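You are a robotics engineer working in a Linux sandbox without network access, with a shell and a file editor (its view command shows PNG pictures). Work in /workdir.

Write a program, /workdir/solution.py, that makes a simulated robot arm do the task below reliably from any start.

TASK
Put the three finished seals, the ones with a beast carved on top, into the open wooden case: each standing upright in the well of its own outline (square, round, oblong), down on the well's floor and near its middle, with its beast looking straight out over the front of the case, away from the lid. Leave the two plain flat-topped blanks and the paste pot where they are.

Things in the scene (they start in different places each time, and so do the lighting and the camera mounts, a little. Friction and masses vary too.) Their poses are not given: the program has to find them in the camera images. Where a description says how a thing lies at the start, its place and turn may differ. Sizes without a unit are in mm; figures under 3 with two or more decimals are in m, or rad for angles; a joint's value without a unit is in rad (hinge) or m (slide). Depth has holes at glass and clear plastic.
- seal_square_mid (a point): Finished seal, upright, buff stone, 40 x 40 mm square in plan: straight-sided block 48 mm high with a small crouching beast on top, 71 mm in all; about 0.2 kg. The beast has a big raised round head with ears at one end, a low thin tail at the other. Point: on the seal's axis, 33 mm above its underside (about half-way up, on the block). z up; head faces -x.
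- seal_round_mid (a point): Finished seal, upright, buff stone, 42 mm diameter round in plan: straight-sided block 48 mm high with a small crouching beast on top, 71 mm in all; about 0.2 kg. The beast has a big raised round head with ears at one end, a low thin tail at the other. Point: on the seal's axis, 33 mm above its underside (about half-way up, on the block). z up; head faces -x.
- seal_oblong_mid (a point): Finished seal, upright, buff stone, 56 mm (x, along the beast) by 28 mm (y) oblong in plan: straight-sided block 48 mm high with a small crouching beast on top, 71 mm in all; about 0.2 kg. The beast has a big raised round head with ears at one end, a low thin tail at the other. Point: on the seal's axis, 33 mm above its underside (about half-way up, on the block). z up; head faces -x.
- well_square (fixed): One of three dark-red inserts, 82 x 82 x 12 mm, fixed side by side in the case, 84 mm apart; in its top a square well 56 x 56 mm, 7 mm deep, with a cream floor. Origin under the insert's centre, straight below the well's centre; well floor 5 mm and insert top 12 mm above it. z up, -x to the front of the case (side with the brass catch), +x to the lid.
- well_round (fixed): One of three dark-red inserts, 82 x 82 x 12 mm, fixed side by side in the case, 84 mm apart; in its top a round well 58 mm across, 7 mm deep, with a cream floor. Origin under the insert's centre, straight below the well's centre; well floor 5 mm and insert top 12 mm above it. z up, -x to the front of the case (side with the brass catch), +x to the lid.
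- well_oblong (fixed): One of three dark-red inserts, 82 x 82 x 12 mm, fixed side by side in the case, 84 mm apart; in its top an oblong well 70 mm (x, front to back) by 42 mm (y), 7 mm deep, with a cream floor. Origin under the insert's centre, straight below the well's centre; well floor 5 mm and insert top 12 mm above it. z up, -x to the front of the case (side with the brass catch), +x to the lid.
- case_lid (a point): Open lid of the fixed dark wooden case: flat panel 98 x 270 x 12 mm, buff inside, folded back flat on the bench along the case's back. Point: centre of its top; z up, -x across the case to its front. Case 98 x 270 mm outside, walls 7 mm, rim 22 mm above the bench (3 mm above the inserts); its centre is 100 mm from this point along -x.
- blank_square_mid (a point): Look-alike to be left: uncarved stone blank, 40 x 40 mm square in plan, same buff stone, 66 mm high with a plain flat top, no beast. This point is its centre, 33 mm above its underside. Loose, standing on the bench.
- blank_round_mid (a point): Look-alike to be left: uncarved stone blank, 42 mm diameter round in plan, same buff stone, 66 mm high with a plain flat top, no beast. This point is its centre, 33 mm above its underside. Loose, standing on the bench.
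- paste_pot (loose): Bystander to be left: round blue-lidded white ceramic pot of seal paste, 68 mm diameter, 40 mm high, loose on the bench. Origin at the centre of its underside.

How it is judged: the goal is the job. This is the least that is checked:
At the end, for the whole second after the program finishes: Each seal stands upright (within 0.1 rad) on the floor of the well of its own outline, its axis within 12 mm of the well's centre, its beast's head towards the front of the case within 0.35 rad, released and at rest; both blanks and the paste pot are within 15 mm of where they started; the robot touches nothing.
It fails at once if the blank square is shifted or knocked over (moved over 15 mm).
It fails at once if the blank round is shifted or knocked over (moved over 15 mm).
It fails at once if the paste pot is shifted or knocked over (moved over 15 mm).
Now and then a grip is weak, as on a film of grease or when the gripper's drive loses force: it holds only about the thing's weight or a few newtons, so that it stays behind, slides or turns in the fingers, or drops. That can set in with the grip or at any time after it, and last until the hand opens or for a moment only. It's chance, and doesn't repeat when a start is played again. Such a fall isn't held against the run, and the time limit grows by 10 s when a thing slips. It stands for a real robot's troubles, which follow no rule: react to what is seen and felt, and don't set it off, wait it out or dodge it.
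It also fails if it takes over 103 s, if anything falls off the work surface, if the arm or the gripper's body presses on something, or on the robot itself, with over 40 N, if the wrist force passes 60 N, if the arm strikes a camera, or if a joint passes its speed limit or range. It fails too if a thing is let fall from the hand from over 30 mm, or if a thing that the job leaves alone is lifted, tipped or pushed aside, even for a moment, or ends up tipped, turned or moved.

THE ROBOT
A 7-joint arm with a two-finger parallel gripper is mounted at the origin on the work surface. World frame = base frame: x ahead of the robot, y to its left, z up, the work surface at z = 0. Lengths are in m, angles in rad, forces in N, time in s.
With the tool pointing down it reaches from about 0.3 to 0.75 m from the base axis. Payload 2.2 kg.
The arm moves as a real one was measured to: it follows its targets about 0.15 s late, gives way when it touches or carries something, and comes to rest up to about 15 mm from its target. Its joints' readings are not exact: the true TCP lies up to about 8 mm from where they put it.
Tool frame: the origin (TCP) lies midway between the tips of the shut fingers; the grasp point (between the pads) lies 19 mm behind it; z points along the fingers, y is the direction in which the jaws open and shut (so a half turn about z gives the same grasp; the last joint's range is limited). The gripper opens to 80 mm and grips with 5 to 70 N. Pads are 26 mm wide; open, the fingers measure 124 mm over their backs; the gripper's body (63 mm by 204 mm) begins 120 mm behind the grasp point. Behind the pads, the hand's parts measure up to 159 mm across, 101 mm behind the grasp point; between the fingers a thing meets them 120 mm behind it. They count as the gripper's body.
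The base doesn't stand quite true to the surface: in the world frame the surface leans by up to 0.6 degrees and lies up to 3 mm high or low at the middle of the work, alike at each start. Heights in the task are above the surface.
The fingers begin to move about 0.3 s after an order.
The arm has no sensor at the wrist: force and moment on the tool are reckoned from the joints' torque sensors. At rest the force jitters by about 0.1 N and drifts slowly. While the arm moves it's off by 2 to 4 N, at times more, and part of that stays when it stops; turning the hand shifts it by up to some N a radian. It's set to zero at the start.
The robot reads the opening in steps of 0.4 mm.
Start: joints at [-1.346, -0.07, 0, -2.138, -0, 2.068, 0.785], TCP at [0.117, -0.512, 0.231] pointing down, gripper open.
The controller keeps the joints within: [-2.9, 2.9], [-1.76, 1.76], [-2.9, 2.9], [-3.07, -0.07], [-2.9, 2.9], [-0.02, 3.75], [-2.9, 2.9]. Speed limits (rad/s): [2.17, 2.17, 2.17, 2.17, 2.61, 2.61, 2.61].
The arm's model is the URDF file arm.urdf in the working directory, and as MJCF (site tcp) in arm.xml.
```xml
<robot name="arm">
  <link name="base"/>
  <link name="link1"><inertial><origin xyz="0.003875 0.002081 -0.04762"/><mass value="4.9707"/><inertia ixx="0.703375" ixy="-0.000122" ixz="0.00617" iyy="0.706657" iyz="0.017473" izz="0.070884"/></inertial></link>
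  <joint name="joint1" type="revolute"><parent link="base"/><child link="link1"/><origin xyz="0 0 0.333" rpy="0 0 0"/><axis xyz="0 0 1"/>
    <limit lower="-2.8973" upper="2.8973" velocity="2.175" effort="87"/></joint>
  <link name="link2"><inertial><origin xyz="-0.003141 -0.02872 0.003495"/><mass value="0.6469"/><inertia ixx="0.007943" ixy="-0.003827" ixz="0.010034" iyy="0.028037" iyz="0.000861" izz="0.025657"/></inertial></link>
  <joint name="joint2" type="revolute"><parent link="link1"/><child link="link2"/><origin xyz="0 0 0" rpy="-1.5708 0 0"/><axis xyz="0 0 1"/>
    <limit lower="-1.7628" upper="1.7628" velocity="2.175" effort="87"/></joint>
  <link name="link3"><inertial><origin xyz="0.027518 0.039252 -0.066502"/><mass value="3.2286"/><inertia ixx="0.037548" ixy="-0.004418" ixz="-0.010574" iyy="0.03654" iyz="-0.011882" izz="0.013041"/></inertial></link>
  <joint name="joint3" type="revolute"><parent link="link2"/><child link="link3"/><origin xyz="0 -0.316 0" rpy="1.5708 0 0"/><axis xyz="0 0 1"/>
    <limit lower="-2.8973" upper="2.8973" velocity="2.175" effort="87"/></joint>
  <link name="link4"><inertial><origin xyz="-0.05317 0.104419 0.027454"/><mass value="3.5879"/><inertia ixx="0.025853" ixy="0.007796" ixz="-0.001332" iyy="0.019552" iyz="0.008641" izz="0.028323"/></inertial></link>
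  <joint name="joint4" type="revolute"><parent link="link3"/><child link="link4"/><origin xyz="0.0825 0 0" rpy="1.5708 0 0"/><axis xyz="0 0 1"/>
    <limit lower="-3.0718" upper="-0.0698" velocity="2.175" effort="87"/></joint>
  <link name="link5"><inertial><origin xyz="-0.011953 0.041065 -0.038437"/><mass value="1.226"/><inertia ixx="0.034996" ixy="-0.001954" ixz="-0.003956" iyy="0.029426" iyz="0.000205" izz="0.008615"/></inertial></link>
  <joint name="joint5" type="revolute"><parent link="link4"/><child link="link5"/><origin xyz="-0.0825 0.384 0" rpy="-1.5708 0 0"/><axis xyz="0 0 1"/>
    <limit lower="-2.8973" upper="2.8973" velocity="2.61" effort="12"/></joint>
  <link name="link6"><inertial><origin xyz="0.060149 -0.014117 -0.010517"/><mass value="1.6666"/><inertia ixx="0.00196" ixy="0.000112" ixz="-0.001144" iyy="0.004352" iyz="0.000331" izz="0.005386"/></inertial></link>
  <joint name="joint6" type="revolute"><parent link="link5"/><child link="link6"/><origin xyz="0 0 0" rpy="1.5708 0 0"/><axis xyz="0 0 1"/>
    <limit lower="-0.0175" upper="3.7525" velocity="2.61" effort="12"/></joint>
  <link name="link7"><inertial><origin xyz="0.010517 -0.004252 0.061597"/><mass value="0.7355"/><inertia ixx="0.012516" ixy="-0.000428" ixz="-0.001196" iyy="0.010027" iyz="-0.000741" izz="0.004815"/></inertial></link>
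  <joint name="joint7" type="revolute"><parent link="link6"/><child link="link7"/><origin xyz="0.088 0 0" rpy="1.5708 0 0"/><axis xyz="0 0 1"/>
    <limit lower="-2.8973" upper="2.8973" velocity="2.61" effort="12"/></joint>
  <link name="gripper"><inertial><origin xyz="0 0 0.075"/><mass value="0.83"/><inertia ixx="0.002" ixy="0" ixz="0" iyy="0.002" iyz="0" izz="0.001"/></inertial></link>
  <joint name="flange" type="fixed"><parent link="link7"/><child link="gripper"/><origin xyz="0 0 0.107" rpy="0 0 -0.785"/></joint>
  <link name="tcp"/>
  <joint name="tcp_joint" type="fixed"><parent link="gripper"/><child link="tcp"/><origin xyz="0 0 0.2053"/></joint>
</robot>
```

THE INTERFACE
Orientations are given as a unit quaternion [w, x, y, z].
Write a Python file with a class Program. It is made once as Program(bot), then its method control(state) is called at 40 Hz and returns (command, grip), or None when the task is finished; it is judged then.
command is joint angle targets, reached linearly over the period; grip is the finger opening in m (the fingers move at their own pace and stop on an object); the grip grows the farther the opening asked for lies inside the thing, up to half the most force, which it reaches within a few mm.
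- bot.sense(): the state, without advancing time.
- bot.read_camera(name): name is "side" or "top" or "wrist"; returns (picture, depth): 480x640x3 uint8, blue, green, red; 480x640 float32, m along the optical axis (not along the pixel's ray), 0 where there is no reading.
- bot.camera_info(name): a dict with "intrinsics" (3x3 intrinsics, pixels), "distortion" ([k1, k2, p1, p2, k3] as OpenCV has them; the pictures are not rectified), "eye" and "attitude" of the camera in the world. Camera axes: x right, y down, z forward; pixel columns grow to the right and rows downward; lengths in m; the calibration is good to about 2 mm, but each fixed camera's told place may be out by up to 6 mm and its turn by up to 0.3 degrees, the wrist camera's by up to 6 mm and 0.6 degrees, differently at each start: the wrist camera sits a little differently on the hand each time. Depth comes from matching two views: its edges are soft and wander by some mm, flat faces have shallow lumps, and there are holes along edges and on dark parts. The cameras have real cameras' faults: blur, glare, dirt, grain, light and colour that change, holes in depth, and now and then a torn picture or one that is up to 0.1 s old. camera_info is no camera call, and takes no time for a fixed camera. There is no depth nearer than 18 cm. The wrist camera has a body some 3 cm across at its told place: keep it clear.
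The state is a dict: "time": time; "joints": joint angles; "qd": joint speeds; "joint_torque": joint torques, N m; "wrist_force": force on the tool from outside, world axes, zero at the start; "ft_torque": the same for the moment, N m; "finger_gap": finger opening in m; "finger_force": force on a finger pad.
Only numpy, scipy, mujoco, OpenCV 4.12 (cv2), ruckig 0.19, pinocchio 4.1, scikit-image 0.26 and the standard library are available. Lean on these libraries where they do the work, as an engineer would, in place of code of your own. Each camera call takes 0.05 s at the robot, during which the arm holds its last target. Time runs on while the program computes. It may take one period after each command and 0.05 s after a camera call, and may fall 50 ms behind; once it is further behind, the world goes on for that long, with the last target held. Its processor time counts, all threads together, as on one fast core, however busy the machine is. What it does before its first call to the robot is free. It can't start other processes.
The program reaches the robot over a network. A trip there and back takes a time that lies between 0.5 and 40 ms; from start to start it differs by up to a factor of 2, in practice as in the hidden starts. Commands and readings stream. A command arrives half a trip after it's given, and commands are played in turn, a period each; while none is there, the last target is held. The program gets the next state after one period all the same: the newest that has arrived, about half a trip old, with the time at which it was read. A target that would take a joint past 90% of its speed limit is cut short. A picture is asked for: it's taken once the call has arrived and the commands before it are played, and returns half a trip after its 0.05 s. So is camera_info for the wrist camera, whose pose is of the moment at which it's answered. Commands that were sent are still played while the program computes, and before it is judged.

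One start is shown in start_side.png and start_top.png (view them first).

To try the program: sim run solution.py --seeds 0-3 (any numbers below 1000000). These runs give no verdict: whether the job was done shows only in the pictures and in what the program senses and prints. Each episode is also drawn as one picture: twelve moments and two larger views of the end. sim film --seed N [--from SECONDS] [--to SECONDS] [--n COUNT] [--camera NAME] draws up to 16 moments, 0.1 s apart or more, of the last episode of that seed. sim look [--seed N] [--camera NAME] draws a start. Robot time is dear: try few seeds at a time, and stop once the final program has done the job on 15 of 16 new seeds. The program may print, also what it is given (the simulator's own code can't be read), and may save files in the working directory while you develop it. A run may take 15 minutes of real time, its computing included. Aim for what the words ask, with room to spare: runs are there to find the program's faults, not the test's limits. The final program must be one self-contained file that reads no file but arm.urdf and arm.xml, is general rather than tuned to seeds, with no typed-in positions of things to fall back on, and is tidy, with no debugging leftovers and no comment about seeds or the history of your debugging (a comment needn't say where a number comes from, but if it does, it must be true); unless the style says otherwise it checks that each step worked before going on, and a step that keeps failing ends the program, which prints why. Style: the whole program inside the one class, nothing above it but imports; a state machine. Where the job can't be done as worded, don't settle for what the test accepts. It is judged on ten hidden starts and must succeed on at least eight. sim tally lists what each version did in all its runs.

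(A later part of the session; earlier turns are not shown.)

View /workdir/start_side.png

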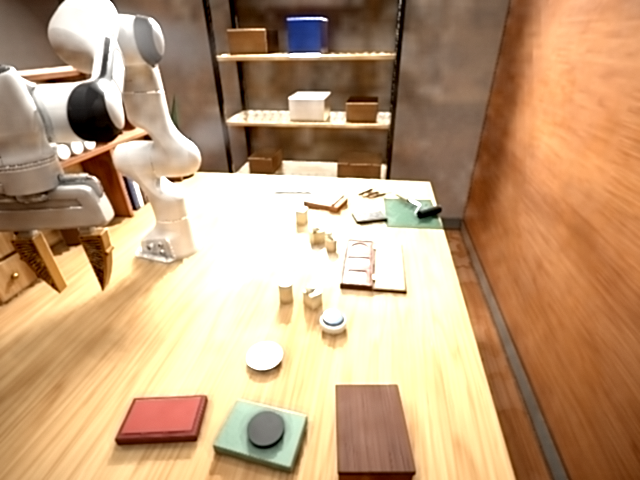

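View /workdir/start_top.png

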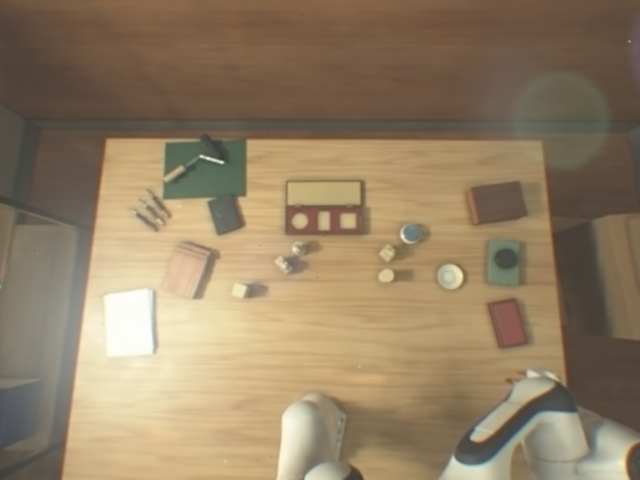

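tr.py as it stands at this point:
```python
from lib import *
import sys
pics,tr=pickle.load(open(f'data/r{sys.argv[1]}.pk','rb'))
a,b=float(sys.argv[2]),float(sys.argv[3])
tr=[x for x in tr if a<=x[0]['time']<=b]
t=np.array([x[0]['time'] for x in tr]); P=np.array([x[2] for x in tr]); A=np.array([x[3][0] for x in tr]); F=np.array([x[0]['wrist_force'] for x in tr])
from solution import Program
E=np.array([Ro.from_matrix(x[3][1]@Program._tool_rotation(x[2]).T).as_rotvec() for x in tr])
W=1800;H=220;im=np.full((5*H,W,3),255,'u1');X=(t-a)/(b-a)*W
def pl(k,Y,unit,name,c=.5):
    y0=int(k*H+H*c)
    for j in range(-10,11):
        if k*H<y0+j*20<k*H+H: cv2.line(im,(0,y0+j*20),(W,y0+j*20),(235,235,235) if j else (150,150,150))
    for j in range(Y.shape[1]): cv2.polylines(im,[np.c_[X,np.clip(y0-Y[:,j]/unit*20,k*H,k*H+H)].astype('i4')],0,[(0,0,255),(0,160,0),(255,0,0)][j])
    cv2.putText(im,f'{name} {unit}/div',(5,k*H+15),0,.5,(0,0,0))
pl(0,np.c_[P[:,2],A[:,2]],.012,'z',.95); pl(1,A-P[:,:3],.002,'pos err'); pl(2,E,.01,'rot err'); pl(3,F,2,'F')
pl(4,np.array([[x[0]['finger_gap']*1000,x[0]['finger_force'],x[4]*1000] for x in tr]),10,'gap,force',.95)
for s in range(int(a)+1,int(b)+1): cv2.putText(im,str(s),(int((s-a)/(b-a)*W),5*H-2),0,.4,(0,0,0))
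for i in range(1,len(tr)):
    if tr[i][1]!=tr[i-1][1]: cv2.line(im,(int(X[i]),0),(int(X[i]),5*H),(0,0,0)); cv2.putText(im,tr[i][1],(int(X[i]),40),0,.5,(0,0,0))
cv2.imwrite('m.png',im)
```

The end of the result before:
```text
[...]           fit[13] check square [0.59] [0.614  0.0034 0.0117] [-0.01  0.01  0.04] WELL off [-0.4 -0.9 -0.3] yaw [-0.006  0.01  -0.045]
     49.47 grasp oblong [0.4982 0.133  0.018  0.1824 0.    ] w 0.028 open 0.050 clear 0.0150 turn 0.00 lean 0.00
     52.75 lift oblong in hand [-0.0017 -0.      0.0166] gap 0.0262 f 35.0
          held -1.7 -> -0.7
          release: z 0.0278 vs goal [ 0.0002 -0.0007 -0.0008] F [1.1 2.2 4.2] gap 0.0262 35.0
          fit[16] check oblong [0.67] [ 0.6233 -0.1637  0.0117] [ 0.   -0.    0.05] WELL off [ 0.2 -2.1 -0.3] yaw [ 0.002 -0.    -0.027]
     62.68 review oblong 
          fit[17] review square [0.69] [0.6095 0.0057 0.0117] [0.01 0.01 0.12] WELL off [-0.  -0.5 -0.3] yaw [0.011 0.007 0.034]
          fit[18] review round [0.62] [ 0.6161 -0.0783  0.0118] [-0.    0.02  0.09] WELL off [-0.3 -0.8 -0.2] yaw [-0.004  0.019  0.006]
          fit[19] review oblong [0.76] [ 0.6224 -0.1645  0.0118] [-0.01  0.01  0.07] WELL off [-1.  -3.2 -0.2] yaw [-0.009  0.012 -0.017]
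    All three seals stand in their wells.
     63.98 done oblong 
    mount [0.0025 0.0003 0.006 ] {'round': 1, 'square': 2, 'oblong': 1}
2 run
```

```bash
cd /workdir; python tr.py 1799224580_21922 50 64; sim film --seed 13 --from 56 --to 62 --n 12 --camera wrist
```

View /workdir/m.png

```text
picture: /workdir/pics/part_0_13.png
```

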